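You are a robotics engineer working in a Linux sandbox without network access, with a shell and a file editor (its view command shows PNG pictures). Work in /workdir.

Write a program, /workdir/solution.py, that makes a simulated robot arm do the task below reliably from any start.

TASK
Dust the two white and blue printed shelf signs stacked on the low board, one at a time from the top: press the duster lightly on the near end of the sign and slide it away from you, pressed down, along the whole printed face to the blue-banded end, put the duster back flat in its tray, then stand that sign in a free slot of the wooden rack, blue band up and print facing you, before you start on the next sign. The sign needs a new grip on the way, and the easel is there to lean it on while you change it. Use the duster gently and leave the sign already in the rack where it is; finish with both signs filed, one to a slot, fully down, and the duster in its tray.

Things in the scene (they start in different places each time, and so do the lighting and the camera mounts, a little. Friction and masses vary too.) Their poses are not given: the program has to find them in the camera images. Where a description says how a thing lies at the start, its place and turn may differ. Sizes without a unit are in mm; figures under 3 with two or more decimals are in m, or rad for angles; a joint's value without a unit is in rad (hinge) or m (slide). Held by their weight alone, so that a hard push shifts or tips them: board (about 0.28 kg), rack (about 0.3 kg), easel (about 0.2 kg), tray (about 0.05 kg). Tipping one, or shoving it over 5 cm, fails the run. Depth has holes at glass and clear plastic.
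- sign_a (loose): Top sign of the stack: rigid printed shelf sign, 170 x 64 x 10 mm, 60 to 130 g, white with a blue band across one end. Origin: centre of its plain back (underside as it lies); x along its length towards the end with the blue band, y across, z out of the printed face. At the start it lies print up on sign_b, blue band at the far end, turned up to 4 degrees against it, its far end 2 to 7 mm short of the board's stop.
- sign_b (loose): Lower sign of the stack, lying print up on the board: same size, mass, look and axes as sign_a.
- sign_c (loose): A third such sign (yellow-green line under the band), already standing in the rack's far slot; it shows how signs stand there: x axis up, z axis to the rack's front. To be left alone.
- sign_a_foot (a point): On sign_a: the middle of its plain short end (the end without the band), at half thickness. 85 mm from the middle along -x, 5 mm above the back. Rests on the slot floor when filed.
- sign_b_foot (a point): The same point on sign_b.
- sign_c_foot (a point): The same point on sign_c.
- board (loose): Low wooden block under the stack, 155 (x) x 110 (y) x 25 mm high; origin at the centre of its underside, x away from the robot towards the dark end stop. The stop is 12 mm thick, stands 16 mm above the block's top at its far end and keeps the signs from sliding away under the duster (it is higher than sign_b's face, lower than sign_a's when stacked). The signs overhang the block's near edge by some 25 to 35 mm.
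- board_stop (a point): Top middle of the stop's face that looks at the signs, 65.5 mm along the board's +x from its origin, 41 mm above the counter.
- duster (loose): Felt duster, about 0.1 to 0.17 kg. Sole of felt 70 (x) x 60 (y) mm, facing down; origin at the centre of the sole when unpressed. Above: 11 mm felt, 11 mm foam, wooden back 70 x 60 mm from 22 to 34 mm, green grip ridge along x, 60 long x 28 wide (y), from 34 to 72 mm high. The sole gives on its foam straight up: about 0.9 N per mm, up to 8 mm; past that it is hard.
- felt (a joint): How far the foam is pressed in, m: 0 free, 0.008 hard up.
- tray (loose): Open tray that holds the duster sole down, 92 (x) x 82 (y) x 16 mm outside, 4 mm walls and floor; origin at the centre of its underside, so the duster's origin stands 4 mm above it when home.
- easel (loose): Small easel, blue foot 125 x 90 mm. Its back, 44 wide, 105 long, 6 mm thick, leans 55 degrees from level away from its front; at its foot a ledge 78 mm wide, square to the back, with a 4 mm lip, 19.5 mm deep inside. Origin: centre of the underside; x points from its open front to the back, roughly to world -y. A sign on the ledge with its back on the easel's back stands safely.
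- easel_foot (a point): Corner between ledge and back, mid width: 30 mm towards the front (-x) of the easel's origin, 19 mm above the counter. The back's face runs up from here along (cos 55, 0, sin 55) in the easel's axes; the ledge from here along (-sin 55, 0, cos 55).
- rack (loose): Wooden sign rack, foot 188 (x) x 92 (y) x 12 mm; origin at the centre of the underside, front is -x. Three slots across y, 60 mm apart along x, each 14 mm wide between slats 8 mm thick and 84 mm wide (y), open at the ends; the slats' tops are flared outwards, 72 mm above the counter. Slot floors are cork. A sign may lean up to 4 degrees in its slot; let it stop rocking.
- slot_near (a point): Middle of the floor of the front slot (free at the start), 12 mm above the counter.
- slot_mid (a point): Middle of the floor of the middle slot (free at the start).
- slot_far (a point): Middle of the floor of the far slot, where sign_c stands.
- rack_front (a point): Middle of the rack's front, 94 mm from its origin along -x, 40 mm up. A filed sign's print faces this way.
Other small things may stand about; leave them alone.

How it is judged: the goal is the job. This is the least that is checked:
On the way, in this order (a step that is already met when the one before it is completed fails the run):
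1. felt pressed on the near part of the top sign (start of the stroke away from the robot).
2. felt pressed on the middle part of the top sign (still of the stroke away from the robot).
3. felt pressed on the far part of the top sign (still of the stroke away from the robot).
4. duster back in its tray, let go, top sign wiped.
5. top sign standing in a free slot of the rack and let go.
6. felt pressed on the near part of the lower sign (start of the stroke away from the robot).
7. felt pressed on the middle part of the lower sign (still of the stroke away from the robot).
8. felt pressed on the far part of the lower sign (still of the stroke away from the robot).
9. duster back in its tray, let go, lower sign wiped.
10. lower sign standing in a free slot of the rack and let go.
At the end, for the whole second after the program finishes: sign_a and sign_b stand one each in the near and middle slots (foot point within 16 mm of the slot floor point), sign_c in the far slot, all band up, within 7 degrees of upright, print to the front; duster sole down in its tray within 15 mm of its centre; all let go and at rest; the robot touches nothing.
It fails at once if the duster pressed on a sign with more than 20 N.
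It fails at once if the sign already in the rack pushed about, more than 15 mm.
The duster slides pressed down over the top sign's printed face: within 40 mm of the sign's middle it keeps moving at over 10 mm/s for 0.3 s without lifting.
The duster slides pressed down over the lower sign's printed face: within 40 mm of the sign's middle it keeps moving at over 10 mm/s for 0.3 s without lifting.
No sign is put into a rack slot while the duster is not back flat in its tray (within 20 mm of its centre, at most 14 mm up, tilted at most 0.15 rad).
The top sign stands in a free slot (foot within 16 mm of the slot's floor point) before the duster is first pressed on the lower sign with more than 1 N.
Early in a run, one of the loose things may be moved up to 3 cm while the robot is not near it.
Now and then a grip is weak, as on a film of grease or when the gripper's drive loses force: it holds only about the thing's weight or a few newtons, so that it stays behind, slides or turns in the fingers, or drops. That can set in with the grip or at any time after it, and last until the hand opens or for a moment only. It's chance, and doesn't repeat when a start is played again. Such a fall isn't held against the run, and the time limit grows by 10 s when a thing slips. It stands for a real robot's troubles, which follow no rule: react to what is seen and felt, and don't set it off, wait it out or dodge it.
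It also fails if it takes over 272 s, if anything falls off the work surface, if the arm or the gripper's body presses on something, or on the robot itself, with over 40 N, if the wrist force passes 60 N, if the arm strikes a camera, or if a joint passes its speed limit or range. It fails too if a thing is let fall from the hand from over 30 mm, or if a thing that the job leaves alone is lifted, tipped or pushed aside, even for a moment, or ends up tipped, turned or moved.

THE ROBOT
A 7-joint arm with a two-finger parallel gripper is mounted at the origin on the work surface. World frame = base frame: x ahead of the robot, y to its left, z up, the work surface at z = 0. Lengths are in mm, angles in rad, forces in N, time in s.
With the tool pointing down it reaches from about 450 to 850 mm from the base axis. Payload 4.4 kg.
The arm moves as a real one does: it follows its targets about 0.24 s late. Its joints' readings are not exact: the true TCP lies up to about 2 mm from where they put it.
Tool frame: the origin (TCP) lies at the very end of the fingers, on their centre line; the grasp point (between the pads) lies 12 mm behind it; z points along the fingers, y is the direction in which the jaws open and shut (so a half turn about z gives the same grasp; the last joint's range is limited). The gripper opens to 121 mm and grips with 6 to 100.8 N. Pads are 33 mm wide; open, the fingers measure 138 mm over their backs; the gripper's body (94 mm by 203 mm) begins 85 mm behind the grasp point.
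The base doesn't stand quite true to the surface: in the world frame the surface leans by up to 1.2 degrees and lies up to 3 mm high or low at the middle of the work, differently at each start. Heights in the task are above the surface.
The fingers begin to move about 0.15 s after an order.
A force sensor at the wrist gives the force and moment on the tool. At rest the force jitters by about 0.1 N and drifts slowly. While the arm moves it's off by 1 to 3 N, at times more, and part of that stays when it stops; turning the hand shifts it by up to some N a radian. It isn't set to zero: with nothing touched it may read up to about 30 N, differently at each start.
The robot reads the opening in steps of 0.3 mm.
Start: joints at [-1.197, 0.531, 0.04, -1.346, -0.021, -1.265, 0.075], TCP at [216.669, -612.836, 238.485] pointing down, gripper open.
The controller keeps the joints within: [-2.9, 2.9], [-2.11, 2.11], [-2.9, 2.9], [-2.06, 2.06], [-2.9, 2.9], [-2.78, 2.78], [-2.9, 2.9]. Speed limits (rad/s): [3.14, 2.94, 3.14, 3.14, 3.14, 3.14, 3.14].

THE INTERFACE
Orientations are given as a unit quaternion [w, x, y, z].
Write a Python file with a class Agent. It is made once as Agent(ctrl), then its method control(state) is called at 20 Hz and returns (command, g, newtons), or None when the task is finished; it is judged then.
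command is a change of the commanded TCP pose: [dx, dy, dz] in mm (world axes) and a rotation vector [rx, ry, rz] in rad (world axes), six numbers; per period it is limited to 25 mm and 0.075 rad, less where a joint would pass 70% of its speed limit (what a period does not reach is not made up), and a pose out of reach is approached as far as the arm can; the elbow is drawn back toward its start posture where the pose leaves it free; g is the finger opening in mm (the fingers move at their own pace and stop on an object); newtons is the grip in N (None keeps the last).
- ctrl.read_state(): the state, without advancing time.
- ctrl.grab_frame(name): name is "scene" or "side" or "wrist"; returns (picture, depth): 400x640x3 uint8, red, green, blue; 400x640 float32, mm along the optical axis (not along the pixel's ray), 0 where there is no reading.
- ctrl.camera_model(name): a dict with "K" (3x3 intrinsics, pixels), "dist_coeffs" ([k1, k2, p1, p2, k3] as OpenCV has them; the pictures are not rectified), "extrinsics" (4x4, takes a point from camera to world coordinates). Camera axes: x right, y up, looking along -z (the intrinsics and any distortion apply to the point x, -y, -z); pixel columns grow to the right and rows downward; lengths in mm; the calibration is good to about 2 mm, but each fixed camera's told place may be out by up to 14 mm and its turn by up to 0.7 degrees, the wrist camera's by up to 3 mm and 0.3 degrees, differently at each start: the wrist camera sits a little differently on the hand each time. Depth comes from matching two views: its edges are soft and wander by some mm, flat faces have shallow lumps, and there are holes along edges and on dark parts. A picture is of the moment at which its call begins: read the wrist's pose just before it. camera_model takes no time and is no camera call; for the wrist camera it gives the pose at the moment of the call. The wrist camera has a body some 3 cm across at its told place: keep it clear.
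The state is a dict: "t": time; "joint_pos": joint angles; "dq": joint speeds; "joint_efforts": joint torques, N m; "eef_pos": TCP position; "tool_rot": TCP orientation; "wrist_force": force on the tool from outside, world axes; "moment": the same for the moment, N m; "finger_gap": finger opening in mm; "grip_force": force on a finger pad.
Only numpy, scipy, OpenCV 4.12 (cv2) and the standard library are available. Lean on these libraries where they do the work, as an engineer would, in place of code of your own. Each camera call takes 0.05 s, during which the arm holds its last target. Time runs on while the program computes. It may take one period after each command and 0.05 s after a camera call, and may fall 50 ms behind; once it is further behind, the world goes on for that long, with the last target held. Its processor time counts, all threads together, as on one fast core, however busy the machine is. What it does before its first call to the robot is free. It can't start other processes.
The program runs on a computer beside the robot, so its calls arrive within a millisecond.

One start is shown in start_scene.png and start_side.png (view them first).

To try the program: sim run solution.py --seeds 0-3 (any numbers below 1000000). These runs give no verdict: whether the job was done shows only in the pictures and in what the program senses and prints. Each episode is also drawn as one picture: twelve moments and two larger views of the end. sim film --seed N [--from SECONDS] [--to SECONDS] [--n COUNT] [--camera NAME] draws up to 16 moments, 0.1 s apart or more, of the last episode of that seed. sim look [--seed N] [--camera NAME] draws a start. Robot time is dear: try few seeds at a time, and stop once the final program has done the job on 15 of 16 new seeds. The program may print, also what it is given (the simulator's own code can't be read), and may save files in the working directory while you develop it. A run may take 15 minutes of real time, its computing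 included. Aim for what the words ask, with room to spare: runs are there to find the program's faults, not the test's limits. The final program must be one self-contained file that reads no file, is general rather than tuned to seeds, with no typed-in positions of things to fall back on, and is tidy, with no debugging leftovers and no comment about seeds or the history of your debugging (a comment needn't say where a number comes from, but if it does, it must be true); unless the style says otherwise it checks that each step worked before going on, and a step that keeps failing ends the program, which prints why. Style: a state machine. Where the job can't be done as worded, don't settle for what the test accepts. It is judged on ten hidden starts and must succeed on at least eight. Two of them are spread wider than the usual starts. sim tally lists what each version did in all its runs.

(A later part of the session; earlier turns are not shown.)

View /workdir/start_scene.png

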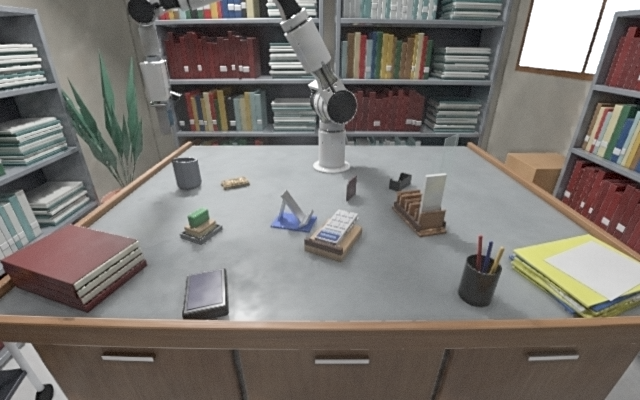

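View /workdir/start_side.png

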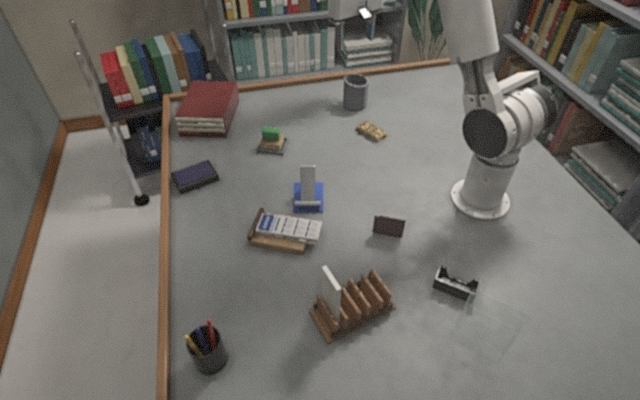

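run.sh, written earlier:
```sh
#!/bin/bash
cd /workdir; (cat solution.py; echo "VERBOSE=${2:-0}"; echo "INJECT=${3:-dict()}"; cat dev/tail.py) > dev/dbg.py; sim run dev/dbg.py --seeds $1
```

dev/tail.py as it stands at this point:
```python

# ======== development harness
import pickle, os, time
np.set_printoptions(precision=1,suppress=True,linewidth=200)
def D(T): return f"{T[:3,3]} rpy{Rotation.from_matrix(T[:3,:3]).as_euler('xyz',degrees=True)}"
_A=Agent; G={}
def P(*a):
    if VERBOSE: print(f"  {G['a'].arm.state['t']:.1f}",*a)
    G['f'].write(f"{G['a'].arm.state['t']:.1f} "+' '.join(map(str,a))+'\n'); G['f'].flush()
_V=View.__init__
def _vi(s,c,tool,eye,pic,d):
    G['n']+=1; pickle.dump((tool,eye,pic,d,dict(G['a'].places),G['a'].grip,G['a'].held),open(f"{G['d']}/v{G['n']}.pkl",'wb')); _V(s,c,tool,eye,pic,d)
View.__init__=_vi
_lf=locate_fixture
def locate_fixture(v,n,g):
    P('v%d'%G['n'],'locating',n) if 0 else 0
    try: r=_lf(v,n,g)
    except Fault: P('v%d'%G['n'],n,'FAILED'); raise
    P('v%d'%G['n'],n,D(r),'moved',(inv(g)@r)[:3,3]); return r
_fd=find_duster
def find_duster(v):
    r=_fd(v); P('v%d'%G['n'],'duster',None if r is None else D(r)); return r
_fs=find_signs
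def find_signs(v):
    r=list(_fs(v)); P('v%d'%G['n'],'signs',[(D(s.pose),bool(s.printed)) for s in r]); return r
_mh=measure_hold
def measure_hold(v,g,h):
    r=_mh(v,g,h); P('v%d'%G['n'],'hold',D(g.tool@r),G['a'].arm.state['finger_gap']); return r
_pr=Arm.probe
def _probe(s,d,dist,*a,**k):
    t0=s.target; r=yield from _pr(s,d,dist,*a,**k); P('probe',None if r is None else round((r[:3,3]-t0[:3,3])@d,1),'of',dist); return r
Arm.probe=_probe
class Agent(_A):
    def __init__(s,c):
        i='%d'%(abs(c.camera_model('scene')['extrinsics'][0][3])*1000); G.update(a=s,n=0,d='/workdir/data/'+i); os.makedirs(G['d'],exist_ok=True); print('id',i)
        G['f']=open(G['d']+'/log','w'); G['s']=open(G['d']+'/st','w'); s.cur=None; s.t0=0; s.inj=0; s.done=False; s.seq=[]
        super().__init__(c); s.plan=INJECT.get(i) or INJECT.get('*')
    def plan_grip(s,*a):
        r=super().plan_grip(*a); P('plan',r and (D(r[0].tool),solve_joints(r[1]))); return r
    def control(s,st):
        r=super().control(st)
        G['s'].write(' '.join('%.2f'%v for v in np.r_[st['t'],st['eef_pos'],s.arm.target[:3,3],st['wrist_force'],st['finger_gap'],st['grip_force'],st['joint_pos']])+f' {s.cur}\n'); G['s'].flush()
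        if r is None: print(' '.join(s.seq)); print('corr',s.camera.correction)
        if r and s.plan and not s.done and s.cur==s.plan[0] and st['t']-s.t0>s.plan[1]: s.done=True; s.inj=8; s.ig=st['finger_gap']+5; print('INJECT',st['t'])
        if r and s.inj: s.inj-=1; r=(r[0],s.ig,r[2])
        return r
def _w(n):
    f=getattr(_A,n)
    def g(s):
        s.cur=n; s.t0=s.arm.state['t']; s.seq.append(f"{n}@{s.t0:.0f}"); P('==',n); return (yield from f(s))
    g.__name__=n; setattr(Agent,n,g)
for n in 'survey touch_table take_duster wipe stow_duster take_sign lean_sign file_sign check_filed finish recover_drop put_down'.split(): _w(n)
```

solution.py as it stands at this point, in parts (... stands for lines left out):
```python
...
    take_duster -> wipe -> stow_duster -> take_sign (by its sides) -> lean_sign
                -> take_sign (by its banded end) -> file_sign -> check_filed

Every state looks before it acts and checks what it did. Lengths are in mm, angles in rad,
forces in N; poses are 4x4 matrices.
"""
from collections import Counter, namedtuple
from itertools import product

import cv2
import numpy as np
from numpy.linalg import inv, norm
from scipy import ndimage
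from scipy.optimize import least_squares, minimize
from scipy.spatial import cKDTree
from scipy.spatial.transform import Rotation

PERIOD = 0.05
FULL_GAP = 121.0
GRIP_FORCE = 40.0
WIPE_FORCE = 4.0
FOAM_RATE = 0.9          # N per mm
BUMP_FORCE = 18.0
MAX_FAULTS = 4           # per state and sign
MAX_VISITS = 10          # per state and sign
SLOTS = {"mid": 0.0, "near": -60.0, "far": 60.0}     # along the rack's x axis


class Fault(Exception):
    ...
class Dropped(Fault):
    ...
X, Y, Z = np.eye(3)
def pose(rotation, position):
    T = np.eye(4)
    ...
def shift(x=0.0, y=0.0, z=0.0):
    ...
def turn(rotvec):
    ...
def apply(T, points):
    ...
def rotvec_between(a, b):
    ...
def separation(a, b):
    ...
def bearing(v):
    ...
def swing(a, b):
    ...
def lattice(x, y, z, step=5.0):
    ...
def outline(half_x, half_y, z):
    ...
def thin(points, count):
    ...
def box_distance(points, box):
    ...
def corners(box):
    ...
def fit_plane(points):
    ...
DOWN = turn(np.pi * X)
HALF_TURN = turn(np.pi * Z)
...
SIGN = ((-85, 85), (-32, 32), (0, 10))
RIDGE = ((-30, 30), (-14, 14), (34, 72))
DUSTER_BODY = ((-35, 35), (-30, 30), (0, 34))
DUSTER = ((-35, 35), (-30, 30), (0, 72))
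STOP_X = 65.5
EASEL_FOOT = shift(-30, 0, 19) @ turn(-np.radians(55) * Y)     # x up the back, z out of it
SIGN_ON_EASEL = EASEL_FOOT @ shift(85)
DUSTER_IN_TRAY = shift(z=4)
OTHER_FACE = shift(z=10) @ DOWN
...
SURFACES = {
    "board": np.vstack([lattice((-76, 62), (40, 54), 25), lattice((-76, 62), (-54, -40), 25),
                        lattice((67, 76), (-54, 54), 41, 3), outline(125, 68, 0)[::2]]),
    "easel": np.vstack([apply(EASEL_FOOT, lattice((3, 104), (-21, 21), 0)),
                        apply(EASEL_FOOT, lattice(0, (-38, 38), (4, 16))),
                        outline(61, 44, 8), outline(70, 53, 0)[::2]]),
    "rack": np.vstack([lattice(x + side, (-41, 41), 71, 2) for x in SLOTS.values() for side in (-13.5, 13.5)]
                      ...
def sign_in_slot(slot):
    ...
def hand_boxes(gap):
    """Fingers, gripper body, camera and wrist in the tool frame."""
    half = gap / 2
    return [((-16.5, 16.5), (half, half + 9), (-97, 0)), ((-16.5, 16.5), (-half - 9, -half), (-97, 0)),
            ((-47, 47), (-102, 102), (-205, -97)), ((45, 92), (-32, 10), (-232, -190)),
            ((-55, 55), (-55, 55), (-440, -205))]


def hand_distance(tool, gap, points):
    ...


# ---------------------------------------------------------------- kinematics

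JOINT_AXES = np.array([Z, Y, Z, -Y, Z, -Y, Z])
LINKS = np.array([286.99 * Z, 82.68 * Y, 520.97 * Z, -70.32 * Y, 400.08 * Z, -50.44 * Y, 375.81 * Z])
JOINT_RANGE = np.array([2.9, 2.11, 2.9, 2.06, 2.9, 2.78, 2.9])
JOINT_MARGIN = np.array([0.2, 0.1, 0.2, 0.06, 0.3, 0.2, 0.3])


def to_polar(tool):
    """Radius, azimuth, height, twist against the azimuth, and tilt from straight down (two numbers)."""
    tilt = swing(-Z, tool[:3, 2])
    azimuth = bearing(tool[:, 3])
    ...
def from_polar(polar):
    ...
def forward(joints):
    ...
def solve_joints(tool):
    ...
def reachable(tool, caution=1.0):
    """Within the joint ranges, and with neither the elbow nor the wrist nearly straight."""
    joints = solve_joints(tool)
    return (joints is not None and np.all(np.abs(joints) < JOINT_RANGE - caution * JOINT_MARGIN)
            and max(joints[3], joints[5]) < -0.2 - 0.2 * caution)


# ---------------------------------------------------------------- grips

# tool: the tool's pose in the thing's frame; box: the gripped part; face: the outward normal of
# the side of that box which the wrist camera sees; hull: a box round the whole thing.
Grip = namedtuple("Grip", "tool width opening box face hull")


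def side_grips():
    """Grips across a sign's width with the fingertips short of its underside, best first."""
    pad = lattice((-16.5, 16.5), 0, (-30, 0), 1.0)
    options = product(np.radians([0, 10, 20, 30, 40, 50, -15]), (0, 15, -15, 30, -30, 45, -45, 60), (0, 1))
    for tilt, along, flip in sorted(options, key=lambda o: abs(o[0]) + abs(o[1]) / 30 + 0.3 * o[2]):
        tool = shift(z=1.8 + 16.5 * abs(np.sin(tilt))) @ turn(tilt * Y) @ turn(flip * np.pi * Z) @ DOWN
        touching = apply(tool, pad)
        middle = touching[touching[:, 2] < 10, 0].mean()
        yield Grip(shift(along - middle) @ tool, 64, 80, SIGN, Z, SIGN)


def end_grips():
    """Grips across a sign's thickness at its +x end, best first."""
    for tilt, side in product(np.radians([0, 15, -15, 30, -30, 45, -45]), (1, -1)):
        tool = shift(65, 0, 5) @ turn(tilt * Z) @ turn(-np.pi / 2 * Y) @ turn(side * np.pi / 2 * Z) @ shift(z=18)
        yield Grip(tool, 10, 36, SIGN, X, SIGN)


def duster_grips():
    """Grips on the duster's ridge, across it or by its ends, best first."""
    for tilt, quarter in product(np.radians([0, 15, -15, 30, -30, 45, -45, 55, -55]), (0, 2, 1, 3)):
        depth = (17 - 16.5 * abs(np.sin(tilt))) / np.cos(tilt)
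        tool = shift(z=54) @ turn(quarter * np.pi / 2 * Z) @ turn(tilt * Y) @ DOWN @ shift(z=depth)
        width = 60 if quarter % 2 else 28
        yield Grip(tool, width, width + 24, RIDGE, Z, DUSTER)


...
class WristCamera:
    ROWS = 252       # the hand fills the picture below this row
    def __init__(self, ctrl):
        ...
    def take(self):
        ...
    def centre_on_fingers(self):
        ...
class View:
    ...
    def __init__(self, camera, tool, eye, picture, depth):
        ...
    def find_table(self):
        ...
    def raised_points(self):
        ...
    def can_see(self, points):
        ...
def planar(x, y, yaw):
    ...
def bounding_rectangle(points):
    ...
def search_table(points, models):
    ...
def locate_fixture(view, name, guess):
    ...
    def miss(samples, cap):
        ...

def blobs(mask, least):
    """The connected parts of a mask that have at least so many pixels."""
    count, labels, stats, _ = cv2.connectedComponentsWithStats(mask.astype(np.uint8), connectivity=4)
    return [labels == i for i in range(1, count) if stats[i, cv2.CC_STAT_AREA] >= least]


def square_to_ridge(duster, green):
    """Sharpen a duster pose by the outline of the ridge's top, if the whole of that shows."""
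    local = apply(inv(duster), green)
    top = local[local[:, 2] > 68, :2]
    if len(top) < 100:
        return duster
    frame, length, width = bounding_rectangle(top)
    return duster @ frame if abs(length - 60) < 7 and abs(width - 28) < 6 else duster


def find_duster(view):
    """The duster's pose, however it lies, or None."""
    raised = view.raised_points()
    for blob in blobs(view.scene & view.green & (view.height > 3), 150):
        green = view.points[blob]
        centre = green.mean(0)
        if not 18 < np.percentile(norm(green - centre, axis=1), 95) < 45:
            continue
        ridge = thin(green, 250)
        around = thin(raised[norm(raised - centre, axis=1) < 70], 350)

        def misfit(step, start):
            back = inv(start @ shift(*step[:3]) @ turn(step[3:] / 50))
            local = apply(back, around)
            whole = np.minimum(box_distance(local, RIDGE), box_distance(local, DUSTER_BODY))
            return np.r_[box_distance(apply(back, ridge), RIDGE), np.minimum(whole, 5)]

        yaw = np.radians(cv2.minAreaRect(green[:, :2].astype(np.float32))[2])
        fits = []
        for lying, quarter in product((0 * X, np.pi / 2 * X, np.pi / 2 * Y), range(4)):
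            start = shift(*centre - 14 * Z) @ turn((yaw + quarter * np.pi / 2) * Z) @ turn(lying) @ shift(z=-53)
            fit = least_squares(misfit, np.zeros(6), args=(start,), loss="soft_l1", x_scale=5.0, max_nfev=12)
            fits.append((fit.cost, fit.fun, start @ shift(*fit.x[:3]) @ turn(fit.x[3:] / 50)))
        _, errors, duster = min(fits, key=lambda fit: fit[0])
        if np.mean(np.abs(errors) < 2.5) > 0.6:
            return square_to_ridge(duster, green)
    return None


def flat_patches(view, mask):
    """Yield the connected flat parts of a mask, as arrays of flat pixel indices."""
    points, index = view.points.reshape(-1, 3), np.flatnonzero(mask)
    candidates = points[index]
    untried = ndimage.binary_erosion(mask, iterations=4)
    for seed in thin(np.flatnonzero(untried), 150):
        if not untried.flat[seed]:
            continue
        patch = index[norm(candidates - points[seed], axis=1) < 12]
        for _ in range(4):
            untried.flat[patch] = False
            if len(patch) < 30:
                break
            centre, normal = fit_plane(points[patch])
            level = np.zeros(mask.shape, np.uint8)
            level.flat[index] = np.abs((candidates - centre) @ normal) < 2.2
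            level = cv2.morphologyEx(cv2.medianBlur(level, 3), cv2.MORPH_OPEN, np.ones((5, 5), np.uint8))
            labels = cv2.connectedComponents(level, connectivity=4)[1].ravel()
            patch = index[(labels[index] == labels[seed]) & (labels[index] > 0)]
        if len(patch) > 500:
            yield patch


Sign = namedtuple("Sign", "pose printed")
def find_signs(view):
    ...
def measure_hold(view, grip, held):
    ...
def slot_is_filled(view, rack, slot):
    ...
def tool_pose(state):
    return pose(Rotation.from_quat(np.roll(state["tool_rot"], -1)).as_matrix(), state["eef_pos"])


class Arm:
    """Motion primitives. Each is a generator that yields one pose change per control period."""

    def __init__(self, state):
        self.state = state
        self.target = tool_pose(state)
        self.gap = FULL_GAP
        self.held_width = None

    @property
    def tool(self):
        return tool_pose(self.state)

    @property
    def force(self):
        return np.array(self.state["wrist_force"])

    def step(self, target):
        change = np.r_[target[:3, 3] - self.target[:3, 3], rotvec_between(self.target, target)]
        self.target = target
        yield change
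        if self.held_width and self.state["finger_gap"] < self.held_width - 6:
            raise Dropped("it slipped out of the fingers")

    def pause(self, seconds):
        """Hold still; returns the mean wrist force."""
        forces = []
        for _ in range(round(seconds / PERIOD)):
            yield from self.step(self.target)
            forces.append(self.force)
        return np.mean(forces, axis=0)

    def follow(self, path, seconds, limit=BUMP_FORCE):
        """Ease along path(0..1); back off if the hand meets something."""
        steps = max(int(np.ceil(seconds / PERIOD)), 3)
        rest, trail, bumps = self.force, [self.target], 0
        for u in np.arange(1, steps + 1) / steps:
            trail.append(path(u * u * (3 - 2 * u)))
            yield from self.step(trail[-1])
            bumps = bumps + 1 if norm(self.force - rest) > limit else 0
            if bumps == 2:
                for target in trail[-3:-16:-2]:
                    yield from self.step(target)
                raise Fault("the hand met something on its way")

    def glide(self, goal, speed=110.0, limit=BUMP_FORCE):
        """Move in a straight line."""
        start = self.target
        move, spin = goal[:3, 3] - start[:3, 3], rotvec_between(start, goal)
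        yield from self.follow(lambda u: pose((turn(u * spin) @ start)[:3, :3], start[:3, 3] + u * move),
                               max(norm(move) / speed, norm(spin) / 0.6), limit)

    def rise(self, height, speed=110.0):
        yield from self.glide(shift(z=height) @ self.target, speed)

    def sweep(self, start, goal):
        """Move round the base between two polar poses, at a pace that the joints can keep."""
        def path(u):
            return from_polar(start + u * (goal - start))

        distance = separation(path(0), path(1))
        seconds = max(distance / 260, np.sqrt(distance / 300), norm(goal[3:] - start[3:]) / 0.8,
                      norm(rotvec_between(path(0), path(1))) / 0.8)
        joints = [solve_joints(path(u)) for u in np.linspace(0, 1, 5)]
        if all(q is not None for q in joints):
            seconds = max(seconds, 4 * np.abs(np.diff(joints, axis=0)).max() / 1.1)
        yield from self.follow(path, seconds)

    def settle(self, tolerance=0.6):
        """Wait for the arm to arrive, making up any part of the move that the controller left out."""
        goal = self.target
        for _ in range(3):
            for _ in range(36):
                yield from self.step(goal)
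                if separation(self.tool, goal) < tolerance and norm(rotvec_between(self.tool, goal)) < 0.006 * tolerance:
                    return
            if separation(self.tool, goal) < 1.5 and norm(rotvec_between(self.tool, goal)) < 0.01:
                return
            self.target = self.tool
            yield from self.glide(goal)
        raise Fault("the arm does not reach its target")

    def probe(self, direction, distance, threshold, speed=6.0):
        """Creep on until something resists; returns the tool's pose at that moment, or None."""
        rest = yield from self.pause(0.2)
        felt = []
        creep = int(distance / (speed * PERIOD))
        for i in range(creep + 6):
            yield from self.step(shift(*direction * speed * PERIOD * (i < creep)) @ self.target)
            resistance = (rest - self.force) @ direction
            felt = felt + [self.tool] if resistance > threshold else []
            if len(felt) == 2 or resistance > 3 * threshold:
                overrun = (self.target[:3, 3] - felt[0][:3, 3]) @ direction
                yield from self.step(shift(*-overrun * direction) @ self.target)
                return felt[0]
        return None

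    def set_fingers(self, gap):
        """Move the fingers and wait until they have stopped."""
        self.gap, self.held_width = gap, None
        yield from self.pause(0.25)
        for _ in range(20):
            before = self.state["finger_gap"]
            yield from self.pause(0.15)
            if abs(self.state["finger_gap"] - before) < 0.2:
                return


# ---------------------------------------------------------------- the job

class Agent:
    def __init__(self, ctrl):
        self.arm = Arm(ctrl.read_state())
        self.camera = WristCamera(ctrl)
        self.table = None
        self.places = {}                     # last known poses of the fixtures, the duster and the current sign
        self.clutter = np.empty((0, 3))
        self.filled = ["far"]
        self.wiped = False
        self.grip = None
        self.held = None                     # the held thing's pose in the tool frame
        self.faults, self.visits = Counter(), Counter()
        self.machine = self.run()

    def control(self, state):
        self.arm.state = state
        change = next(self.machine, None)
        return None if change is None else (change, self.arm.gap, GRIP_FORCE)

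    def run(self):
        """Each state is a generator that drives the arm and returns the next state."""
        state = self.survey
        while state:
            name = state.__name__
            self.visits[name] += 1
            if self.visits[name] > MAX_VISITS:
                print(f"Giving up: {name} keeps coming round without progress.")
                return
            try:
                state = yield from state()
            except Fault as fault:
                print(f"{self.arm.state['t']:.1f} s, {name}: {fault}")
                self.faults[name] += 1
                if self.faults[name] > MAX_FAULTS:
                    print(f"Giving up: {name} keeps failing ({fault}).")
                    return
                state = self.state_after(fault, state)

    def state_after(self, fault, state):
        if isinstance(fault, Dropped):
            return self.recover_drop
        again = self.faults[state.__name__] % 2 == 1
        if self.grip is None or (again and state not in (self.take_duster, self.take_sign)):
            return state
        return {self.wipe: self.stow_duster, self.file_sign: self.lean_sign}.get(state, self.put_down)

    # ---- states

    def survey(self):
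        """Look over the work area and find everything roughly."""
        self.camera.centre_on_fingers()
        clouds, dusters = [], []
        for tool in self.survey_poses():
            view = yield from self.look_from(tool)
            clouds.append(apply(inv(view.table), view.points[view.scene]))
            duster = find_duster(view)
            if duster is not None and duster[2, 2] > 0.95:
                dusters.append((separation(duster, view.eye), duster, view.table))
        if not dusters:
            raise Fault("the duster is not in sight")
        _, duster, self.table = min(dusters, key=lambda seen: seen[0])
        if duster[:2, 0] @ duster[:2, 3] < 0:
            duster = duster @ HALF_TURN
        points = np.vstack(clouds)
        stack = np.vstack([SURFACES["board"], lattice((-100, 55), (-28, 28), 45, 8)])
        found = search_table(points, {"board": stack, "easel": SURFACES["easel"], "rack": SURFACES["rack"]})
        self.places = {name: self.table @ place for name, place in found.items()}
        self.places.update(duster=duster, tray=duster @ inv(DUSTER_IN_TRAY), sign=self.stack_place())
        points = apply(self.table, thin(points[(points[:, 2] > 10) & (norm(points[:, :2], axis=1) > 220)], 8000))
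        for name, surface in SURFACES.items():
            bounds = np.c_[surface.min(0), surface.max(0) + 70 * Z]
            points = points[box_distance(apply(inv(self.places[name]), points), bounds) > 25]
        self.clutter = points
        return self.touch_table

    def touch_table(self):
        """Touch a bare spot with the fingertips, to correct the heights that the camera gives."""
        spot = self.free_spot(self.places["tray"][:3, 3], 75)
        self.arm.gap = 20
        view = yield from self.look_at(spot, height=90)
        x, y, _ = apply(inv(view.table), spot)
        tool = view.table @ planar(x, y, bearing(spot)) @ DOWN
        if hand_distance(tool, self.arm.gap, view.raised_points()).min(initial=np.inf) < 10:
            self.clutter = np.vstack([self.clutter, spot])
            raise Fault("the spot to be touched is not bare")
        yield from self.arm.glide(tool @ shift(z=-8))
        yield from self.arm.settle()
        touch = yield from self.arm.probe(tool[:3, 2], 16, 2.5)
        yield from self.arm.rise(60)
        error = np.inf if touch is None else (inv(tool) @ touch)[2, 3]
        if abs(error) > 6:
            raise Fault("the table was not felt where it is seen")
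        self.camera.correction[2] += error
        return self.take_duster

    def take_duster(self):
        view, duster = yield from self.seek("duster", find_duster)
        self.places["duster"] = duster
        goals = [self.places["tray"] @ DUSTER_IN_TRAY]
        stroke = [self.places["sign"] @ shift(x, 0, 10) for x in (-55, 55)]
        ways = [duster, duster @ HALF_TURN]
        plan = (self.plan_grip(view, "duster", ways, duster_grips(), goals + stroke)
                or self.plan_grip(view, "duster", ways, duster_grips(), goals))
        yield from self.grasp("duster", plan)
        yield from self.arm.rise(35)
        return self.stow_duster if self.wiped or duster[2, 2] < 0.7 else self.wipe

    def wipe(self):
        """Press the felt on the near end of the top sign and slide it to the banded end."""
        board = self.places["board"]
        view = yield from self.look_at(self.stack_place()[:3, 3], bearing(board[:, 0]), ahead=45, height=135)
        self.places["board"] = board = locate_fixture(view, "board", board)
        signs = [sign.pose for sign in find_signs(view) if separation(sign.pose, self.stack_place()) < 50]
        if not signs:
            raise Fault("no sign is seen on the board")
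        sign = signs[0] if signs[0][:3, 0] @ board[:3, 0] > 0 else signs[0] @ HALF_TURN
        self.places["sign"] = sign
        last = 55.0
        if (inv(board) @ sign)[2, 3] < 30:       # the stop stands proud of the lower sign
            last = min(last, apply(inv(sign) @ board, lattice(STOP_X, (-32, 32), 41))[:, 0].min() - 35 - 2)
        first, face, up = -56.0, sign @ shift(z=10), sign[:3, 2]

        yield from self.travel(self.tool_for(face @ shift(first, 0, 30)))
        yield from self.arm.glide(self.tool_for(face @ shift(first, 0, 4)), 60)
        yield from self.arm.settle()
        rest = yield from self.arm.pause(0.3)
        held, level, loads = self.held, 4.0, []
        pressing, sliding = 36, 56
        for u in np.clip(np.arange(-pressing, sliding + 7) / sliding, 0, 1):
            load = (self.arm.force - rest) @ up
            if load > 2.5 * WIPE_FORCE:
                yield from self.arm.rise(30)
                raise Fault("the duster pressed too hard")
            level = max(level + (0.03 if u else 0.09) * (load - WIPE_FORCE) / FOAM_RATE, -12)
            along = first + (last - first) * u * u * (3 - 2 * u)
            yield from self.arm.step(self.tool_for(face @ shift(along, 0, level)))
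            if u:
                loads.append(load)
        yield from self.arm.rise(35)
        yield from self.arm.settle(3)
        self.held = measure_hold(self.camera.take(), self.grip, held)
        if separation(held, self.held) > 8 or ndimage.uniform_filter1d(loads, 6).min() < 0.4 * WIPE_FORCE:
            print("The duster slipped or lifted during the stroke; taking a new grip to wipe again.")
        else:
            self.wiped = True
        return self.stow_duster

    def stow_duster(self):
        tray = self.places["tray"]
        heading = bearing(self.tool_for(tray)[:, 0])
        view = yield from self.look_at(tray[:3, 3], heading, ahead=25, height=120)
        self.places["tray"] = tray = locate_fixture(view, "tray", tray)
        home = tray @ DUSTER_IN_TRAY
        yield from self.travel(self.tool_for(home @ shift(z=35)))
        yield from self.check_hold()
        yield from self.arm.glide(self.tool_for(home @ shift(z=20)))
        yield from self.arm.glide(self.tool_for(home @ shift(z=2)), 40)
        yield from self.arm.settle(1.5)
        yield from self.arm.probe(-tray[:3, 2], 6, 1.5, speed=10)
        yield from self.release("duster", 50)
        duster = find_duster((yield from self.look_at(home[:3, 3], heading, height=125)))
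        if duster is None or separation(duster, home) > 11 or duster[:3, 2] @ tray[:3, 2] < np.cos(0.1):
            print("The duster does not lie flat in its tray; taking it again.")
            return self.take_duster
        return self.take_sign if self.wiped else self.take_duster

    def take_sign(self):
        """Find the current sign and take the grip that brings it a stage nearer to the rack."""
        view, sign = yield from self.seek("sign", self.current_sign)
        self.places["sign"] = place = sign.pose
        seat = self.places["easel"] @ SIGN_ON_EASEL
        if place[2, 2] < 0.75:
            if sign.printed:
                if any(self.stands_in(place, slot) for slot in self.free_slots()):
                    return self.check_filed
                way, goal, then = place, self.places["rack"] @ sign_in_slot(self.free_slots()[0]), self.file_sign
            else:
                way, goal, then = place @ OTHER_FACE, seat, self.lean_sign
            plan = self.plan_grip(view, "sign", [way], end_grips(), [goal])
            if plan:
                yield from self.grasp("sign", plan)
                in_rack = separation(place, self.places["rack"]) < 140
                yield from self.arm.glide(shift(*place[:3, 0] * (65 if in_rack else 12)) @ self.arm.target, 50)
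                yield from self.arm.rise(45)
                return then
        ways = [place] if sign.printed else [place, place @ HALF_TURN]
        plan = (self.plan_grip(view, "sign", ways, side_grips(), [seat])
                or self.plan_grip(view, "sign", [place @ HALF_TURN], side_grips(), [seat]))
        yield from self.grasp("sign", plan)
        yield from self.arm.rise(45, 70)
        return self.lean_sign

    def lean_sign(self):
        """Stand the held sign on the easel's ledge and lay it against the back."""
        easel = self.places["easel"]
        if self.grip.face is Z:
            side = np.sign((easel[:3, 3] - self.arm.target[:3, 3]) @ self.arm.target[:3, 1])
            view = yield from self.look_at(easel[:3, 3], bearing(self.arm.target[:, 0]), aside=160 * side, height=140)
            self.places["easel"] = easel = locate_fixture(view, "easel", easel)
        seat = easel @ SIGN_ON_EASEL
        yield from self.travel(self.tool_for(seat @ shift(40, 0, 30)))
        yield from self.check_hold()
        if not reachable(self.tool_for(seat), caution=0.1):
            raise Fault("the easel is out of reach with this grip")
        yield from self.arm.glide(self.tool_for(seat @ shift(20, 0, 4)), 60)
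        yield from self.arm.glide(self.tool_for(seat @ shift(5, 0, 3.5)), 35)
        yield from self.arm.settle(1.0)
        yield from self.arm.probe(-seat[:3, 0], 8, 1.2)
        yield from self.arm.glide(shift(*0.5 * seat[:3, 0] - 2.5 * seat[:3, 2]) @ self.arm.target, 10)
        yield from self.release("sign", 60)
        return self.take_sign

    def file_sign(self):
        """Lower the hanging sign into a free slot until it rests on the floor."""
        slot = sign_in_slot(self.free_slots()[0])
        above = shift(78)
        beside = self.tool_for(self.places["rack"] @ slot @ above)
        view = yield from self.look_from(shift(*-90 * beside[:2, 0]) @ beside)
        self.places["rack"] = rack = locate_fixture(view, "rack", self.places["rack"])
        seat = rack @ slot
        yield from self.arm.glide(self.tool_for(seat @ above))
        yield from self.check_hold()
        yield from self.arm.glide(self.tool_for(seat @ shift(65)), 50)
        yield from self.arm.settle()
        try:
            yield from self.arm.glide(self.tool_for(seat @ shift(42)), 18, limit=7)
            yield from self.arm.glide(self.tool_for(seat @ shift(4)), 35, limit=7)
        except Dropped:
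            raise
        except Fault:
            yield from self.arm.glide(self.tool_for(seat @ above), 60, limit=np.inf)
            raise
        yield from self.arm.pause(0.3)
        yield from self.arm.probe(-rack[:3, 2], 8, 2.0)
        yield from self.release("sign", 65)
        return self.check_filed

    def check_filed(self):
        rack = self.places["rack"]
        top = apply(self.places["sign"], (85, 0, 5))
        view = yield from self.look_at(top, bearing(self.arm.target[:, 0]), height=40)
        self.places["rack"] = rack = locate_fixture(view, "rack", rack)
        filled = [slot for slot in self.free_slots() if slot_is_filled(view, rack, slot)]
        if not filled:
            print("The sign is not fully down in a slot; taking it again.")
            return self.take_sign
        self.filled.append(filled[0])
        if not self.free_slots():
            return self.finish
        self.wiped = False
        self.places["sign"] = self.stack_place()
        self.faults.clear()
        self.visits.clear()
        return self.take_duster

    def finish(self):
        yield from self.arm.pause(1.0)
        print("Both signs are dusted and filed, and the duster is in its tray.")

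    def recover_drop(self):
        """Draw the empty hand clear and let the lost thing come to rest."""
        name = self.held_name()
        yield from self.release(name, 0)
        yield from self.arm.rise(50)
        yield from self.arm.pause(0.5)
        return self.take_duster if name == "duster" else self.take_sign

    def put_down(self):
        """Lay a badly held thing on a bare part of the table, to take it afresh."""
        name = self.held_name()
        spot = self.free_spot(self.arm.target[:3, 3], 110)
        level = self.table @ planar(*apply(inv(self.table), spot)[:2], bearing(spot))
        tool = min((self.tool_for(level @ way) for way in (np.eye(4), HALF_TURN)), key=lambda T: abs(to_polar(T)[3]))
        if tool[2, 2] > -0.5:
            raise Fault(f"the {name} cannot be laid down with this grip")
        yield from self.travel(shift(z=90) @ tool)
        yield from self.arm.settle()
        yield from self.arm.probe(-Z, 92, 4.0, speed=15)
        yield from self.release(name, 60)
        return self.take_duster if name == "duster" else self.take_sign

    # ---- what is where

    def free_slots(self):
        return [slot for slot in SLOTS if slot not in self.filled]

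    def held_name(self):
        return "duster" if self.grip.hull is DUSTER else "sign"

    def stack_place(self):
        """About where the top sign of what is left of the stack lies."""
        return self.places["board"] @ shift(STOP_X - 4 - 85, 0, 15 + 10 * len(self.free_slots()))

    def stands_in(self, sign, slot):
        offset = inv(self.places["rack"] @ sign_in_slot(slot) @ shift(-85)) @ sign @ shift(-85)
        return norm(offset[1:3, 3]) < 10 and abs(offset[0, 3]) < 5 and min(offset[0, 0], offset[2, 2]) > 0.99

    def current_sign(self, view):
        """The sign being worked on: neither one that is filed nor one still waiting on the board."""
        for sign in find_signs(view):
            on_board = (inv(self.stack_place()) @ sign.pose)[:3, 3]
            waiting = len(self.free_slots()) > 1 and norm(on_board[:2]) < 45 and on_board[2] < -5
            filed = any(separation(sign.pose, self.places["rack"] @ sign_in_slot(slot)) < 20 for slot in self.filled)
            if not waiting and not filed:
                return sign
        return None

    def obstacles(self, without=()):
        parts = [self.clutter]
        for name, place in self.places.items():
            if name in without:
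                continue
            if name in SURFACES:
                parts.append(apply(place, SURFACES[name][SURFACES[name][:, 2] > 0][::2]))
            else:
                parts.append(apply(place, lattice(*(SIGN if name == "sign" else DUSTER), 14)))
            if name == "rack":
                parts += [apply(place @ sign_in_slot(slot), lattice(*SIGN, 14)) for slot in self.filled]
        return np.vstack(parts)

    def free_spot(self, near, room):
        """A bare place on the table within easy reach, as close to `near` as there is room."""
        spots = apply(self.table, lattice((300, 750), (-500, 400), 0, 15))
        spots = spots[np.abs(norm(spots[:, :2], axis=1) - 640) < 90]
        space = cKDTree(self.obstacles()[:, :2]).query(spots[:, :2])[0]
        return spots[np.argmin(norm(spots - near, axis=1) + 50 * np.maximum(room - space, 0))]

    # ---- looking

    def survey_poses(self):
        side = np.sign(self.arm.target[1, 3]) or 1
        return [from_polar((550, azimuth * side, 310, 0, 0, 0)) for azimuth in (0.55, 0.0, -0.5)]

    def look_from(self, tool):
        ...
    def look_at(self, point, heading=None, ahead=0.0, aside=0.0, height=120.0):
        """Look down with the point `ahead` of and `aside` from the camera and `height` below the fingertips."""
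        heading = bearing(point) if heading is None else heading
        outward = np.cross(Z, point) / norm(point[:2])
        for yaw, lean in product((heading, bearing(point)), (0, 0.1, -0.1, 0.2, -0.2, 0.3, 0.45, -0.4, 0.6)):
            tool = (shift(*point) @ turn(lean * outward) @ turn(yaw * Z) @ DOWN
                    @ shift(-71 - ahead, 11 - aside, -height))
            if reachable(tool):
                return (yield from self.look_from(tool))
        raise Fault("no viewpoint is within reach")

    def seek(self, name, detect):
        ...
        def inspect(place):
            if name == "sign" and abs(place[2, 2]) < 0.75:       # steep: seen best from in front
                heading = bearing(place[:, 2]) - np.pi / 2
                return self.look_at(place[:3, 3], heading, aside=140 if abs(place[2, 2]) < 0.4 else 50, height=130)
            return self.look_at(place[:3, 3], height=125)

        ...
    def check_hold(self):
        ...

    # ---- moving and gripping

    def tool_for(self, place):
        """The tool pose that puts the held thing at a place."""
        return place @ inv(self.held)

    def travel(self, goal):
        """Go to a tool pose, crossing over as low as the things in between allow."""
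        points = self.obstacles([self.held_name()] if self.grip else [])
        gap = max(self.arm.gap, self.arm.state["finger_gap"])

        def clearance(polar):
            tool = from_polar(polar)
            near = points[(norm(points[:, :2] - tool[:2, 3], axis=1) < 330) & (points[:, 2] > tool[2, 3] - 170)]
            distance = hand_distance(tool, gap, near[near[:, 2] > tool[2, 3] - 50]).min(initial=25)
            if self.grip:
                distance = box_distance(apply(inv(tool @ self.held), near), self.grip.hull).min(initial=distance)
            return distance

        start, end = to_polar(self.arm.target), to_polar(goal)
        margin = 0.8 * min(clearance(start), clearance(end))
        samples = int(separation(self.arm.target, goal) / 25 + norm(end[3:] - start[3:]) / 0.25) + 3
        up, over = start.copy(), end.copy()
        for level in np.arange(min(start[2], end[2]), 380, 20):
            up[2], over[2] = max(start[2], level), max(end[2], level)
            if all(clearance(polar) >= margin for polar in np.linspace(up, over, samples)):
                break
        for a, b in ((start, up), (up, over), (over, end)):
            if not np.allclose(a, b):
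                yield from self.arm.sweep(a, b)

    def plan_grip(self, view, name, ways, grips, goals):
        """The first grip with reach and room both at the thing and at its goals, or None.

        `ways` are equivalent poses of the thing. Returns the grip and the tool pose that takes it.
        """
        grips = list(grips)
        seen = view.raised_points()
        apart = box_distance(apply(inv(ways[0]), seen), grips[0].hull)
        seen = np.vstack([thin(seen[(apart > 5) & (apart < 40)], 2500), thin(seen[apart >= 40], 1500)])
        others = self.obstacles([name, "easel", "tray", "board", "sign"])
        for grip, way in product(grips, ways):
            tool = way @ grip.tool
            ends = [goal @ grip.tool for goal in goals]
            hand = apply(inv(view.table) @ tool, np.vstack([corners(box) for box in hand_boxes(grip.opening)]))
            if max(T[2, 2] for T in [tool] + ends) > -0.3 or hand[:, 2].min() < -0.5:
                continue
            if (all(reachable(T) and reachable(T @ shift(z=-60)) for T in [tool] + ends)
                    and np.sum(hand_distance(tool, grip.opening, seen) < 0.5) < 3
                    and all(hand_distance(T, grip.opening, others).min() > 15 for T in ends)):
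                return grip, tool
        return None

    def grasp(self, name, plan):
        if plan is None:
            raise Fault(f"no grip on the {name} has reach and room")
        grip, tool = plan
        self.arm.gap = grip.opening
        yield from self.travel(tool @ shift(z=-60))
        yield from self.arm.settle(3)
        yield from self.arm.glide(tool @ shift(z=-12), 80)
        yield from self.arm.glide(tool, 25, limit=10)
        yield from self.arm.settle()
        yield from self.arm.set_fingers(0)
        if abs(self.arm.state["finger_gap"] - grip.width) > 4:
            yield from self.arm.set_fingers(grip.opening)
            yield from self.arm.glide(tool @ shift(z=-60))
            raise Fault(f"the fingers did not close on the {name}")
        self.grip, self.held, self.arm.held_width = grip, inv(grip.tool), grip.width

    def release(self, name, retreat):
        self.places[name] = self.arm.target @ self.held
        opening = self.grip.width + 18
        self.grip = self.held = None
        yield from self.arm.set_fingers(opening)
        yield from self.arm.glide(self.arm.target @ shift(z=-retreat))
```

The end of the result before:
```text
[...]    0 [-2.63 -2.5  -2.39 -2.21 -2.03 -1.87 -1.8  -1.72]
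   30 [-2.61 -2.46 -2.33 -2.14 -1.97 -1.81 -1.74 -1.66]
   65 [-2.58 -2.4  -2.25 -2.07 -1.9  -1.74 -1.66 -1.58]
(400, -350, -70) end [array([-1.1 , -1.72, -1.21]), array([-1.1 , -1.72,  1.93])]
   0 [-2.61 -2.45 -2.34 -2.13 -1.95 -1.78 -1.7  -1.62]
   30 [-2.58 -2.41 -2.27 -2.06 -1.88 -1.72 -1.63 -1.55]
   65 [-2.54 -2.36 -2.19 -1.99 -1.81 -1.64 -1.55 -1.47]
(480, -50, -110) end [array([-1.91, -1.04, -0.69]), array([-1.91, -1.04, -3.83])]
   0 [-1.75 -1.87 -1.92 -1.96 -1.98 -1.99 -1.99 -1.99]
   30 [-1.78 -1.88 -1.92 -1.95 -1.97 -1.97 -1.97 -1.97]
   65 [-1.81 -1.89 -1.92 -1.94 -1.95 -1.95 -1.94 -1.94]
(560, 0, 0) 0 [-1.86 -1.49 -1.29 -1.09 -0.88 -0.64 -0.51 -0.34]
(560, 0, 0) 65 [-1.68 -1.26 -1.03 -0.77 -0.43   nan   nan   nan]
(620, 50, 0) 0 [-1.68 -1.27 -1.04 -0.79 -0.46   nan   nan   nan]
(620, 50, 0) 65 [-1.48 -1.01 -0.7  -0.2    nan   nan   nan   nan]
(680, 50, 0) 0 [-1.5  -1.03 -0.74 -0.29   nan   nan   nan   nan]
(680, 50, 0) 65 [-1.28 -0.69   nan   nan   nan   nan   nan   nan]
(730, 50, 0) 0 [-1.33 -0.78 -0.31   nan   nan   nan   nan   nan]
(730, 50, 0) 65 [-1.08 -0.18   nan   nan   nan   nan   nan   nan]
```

```bash
cd /workdir; cat > dev/ed.py <<'E'
class Ed:
    def __init__(s): s.t=open('/workdir/solution.py').read()
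    def r(s,a,b):
        assert s.t.count(a)==1,(s.t.count(a),a); s.t=s.t.replace(a,b)
    def span(s,a,b,new):
        i=s.t.index(a); j=s.t.index(b,i); s.t=s.t[:i]+new+s.t[j:]
    def save(s): open('/workdir/solution.py','w').write(s.t)
E
cd dev; python3 - <<'E'
from ed import Ed
e=Ed()
e.r("GRIP_FORCE = 40.0\n","")
e.r("BUMP_FORCE = 18.0","BUMP_FORCE = 14.0")
e.r("((-55, 55), (-55, 55), (-440, -205))]","((-55, 55), (-55, 55), (-320, -205)), ((-95, 95), (-95, 95), (-440, -320))]")
e.r("0.2, 0.06, 0.3","0.2, 0.045, 0.3")
e.r('"tool width opening box face hull"','"tool width opening force box face hull"')
e.r("[0, 10, 20, 30, 40, 50, -15]","[0, 10, 20, 30, 38, 46, 53, 60, 66, -15, -30]")
e.r("abs(o[1]) / 30","abs(o[1]) / 50")
e.r("64, 80, SIGN","64, 80, 45, SIGN")
e.r("10, 36, SIGN","10, 36, 18, SIGN")
e.r("width + 24, RIDGE","width + 24, 20, RIDGE")
e.r("self.gap = FULL_GAP\n","self.gap, self.squeeze = FULL_GAP, 20.0\n        self.force_bias = self.force\n")
e.r("self.arm.gap, GRIP_FORCE)","self.arm.gap, self.arm.squeeze)")
e.r("if norm(self.force - rest) > limit else 0","if min(norm(self.force - rest), norm(self.force - self.force_bias)) > limit else 0")
e.r("speed=6.0):","speed=4.5):")
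e.r("""@ self.target)
                return felt[0]""","""@ self.target)
                yield from self.pause(0.2)
                return felt[0]""")
e.r("def square_to_ridge(duster, green):","def square_to_ridge(duster, points):")
e.r("""    local = apply(inv(duster), green)
    top = local[local[:, 2] > 68, :2]""","""    local = apply(inv(duster), points)
    top = local[box_distance(local, ((-38, 38), (-22, 22), (68, 76))) < 0, :2]""")
e.r("square_to_ridge(duster, green)","square_to_ridge(duster, raised)")
e.r("""        if len(patch) > 500:
""","""        untried.flat[patch] = False
        if len(patch) > 500:
""")
e.r("(550, azimuth * side, 310, 0, 0, 0)) for azimuth in (0.55, 0.0, -0.5)","(480, azimuth * side, 390, 0, 0, 0)) for azimuth in (0.6, 0.05, -0.5)")
e.r("end[2]), 380, 20)","end[2]), 400, 20)")
e.r("""        self.camera.centre_on_fingers()
        clouds""","""        clouds""")
e.r("        state = self.survey\n","        state = self.centre_camera\n")
e.r('''    def survey(self):''','''    def centre_camera(self):
        yield from self.arm.pause(0.1)
        self.camera.centre_on_fingers()
        self.arm.gap = 20
        return self.survey

    def survey(self):''')
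e.r("""        self.arm.gap = 20
        view =""","""        view =""")
e.r("""        yield from self.travel(self.tool_for(face @ shift(first, 0, 30)))
        yield from self.arm.glide(self.tool_for(face @ shift(first, 0, 4)), 60)
        yield from self.arm.settle()
""","""        yield from self.travel(self.tool_for(face @ shift(first, 0, 36)))
        yield from self.check_hold()
        yield from self.arm.glide(self.tool_for(face @ shift(first, 0, 4)), 35, limit=6)
        yield from self.arm.settle()
""")
e.span("    def take_sign(self):","    def lean_sign",'''    def take_sign(self):
        """Find the current sign and take the grip that brings it a stage nearer to the rack."""
        view, sign = yield from self.seek("sign", self.current_sign)
        self.places["sign"] = place = sign.pose
        seat = self.places["easel"] @ SIGN_ON_EASEL
        if place[2, 2] < STEEP:
            if sign.printed:
                if any(self.stands_in(place, slot) for slot in self.free_slots()):
                    return self.check_filed
                way, goal, then = place, self.places["rack"] @ sign_in_slot(self.free_slots()[0]), self.file_sign
            else:
                way, goal, then = place @ OTHER_FACE, seat, self.lean_sign
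            plan = self.plan_grip(view, "sign", [way], end_grips(), [goal])
            if plan:
                yield from self.grasp("sign", plan)
                in_rack = separation(place, self.places["rack"]) < 140
                yield from self.arm.glide(shift(*place[:3, 0] * (65 if in_rack else 12)) @ self.arm.target, 50)
                yield from self.arm.rise(45)
                return then
        ways, then = [place] if sign.printed else [place, place @ HALF_TURN], self.lean_sign
        plan = self.plan_grip(view, "sign", ways, side_grips(), [seat])
        if plan is None:
            then = self.put_down
            for self.stopover in islice(self.stopovers(seat), 8):
                plan = self.plan_grip(view, "sign", ways, side_grips(), [self.stopover])
                if plan:
                    break
        yield from self.grasp("sign", plan)
        yield from self.arm.rise(45, 70)
        return then

''')
e.r('''    def take_sign(self):''','''    def locate_easel(self):
        """The easel's exact place decides which grips on the sign can reach it."""
        easel = self.places["easel"]
        view = yield from self.look_at(easel[:3, 3], height=150)
        self.places["easel"] = locate_fixture(view, "easel", easel)
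        return self.take_sign

    def take_sign(self):''')
e.r("return self.take_sign if self.wiped else","return self.locate_easel if self.wiped else")
e.r("from itertools import product","from itertools import islice, product")
e.r('SLOTS = {','STEEP = 0.75             # a sign counts as leaning if its normal has less than this upward part\nSLOTS = {')
e.r("abs(place[2, 2]) < 0.75:       # steep: seen","abs(place[2, 2]) < STEEP:       # seen")
e.r("aside=160 * side, height=140)","aside=160 * side, height=95)")
e.r("shift(20, 0, 4)), 60)","shift(20, 0, 4)), 60, limit=7)")
e.r("shift(5, 0, 3.5)), 35)","shift(4, 0, 3.5)), 25, limit=7)")
e.r("self.arm.probe(-seat[:3, 0], 8, 1.2)","self.arm.probe(-seat[:3, 0], 7, 1.2)")
e.r("        self.faults, self.visits =","        self.stopover = None                 # where on the table the held sign is to be laid\n        self.faults, self.visits =")
e.span("    def put_down(self):","    # ---- what is where",'''    def put_down(self):
        """Lay the held thing on a bare part of the table, to take a better grip on it."""
        name, place = self.held_name(), self.stopover
        if place is None:
            spot = self.free_spot(self.arm.target[:3, 3], 110)
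            place = min((self.on_table(spot, bearing(spot) + yaw) for yaw in np.pi / 2 * np.arange(4)),
                        key=lambda T: abs(to_polar(self.tool_for(T))[3]) + 9 * (not reachable(self.tool_for(T))))
        if self.tool_for(place)[2, 2] > -0.3:
            raise Fault(f"the {name} cannot be laid down with this grip")
        hover = 40 if self.faults["put_down"] == 0 else 90
        yield from self.travel(self.tool_for(place @ shift(z=hover)))
        if self.faults["put_down"] == 0:     # after a fault the hold is in doubt: feel all the way down
            yield from self.check_hold()
            hover = 5
            yield from self.arm.glide(self.tool_for(place @ shift(z=hover)), 40, limit=7)
        yield from self.arm.settle(1.0)
        yield from self.arm.probe(-Z, hover + 2, 2.5, speed=6)
        yield from self.release(name, 60)
        return self.take_duster if name == "duster" else self.take_sign

''')
e.span("    def free_spot(","    # ---- looking",'''    def on_table(self, spot, yaw):
        return self.table @ planar(*apply(inv(self.table), spot)[:2], yaw)

    def handy_spots(self, least_radius):
        """Places on the surveyed part of the table that are within easy reach."""
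        spots = apply(self.table, lattice((300, 720), (-480, 400), 0, 20))
        radius = norm(spots[:, :2], axis=1)
        return spots[(radius > least_radius) & (radius < 730)]

    def free_spot(self, near, room):
        """A bare place on the table, as close to `near` as there is room."""
        spots = self.handy_spots(550)
        space = cKDTree(self.obstacles()[:, :2]).query(spots[:, :2])[0]
        return spots[np.argmin(norm(spots - near, axis=1) + 50 * np.maximum(room - space, 0))]

    def stopovers(self, seat):
        """Yield places on the table from which a sign can be carried to its seat on the easel.

        One is needed when no single grip reaches both the sign and an easel close to the base.
        """
        grips = list(islice((grip for grip in side_grips() if can_approach(seat @ grip.tool, 1.5)), 4))
        points, spots = self.obstacles(["sign"]), self.handy_spots(480)
        detour = norm(spots - self.places["sign"][:3, 3], axis=1) + norm(spots - seat[:3, 3], axis=1)
        for spot, yaw in product(spots[np.argsort(detour)], np.radians([-60, -30, -90, 0, 30])):
            place = self.on_table(spot, bearing(spot) + yaw)
            if box_distance(apply(inv(place), points), ((-85, 85), (-50, 50), (-20, 300))).min() < 30:
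                continue
            if any(can_approach(place @ grip.tool, 1.5)
                   and min(hand_distance(place @ grip.tool @ shift(z=-back), grip.opening, points).min()
                           for back in (0, APPROACH)) > 20 for grip in grips):
                yield place

''')
e.r('''# ---------------------------------------------------------------- grips
''','''def can_approach(tool, caution=1.0):
    return reachable(tool, caution) and reachable(tool @ shift(z=-APPROACH), caution)


# ---------------------------------------------------------------- grips
''')
e.r("WIPE_FORCE = 4.0","APPROACH = 45.0          # straight run along the fingers before a grip\nWIPE_FORCE = 4.0")
e.r("reachable(T) and reachable(T @ shift(z=-60)) for","can_approach(T) for")
e.r("""            if reachable(tool):
                return""","""            while self.clearance(tool, points) < 25:
                tool = shift(z=15) @ tool
            if reachable(tool):
                return""")
e.r("""        for yaw, lean in product(""","""        points = self.obstacles()
        for yaw, lean in product(""")
e.r("            if name in without:","            if name in without or (self.grip and name == self.held_name()):")
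e.span("    def travel(self","        samples =",'''    def clearance(self, tool, points):
        """Room, up to 25 mm, between the points and the hand with what it holds."""
        near = points[(norm(points[:, :2] - tool[:2, 3], axis=1) < 400) & (points[:, 2] > tool[2, 3] - 170)]
        gap = max(self.arm.gap, self.arm.state["finger_gap"])
        distance = hand_distance(tool, gap, near[near[:, 2] > tool[2, 3] - 50]).min(initial=25)
        if self.grip:
            distance = box_distance(apply(inv(tool @ self.held), near), self.grip.hull).min(initial=distance)
        return distance

    def travel(self, goal):
        """Go to a tool pose, crossing over as low as the things in between allow."""
        points = self.obstacles()
        start, end = to_polar(self.arm.target), to_polar(goal)
        margin = min(self.clearance(self.arm.target, points), self.clearance(goal, points), 22) - 2
''')
e.r("all(clearance(polar) >= margin for","all(self.clearance(from_polar(polar), points) >= margin for")
e.span("        self.arm.gap = grip.opening","        yield from self.arm.set_fingers(0)",'''        self.arm.gap, self.arm.squeeze = grip.opening, grip.force
        yield from self.travel(tool @ shift(z=-APPROACH))
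        yield from self.arm.settle(2)
        if grip.box is SIGN and grip.face is Z:      # the fingertips end close to what the sign lies on
            up = (tool @ inv(grip.tool))[:3, 2]
            yield from self.arm.glide(shift(*2.5 * up) @ tool, 40, limit=8)
            yield from self.arm.settle(1.0)
            if (yield from self.arm.probe(-up, 2.5, 2.0)) is not None:
                yield from self.arm.glide(shift(*up) @ self.arm.target)
        else:
            yield from self.arm.glide(tool, 45, limit=8)
        yield from self.arm.settle()
''')
e.r("self.arm.glide(tool @ shift(z=-60))","self.arm.glide(tool @ shift(z=-APPROACH))")
e.r("self.grip = self.held = None","self.grip = self.held = self.stopover = None")
e.r('self.release("sign", 60)','self.release("sign", APPROACH)')
e.r('self.release(name, 60)','self.release(name, APPROACH)')
e.save()
E
sed -i "s/'survey touch_table/'survey locate_easel touch_table/" tail.py; cd ..; dev/run.sh 19-20; dev/run.sh 14-15
```

```text
seed 19: ran (138.65 s, 3.65 s of it while the program computed)
  peaks (forces smoothed over 0.04 s; joint_speed as a share of its limit): {'wrist_N': 10.84, 'joint_speed': 0.41}
  printed:
    id 1344984
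    Both signs are dusted and filed, and the duster is in its tray.
    survey@0 touch_table@5 take_duster@14 wipe@19 stow_duster@31 locate_easel@38 take_sign@41 lean_sign@49 take_sign@57 file_sign@63 check_filed@73 take_duster@74 wipe@81 stow_duster@93 locate_easel@101 take_sign@103 lean_sign@111 take_sign@119 file_sign@125 check_filed@135 finish@136
    corr [0.  1.2 0.7]
seed 20: ran (106.47 s, 3.88 s of it while the program computed)
  peaks (forces smoothed over 0.04 s; joint_speed as a share of its limit): {'wrist_N': 12.5, 'joint_speed': 0.42}
  printed:
    id 1328319
    80.8 s, wipe: the board is not where it was expected
    81.1 s, wipe: the board is not where it was expected
    92.8 s, wipe: the board is not where it was expected
    93.0 s, wipe: the board is not where it was expected
    104.9 s, wipe: the board is not where it was expected
    Giving up: wipe keeps failing (the board is not where it was expected).
    survey@0 touch_table@5 take_duster@14 wipe@19 stow_duster@29 locate_easel@36 take_sign@37 lean_sign@44 take_sign@53 file_sign@60 check_filed@72 take_duster@73 wipe@80 wipe@81 stow_duster@81 take_duster@88 wipe@92 wipe@93 stow_duster@93 take_duster@100 wipe@104
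    corr [ 0.  -0.4  1.5]
seed 19 drawn, picture: /workdir/pics/film_9_19.png
seed 20 drawn, picture: /workdir/pics/film_9_20.png
2 run
seed 14: ran (135.87 s, 4.37 s of it while the program computed)
  peaks (forces smoothed over 0.04 s; joint_speed as a share of its limit): {'wrist_N': 14.18, 'joint_speed': 0.37}
  printed:
    id 1336175
    Both signs are dusted and filed, and the duster is in its tray.
    survey@0 touch_table@6 take_duster@15 wipe@20 stow_duster@30 locate_easel@37 take_sign@38 lean_sign@46 take_sign@55 file_sign@62 check_filed@73 take_duster@73 wipe@80 stow_duster@90 locate_easel@97 take_sign@98 lean_sign@106 take_sign@116 file_sign@122 check_filed@133 finish@133
    corr [ 0.  -1.   0.2]
seed 15: ran (269.64 s, 9.44 s of it while the program computed)
  peaks (forces smoothed over 0.04 s; joint_speed as a share of its limit): {'wrist_N': 28.8, 'joint_speed': 0.4}
  printed:
    id 1321871
    58.7 s, lean_sign: the arm does not reach its target
    62.9 s, lean_sign: the easel is out of reach with this grip
    153.9 s, take_sign: it slipped out of the fingers
    Giving up: take_sign keeps coming round without progress.
    survey@0 touch_table@5 take_duster@14 wipe@19 stow_duster@30 locate_easel@38 take_sign@40 lean_sign@47 lean_sign@59 put_down@63 take_sign@69 lean_sign@78 take_sign@86 file_sign@92 check_filed@103 take_duster@104 wipe@111 stow_duster@122 locate_easel@129 take_sign@131 put_down@138 take_sign@145 recover_drop@154 take_sign@156 lean_sign@166 take_sign@176 put_down@185 take_sign@190 put_down@199 take_sign@203 put_down@212 take_sign@216 put_down@225 take_sign@229 put_down@238 take_sign@242 put_down@251 take_sign@255 put_down@264
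    corr [0.  2.4 1.3]
seed 14 drawn, picture: /workdir/pics/film_11_14.png
seed 15 drawn, picture: /workdir/pics/film_11_15.png
2 run
```

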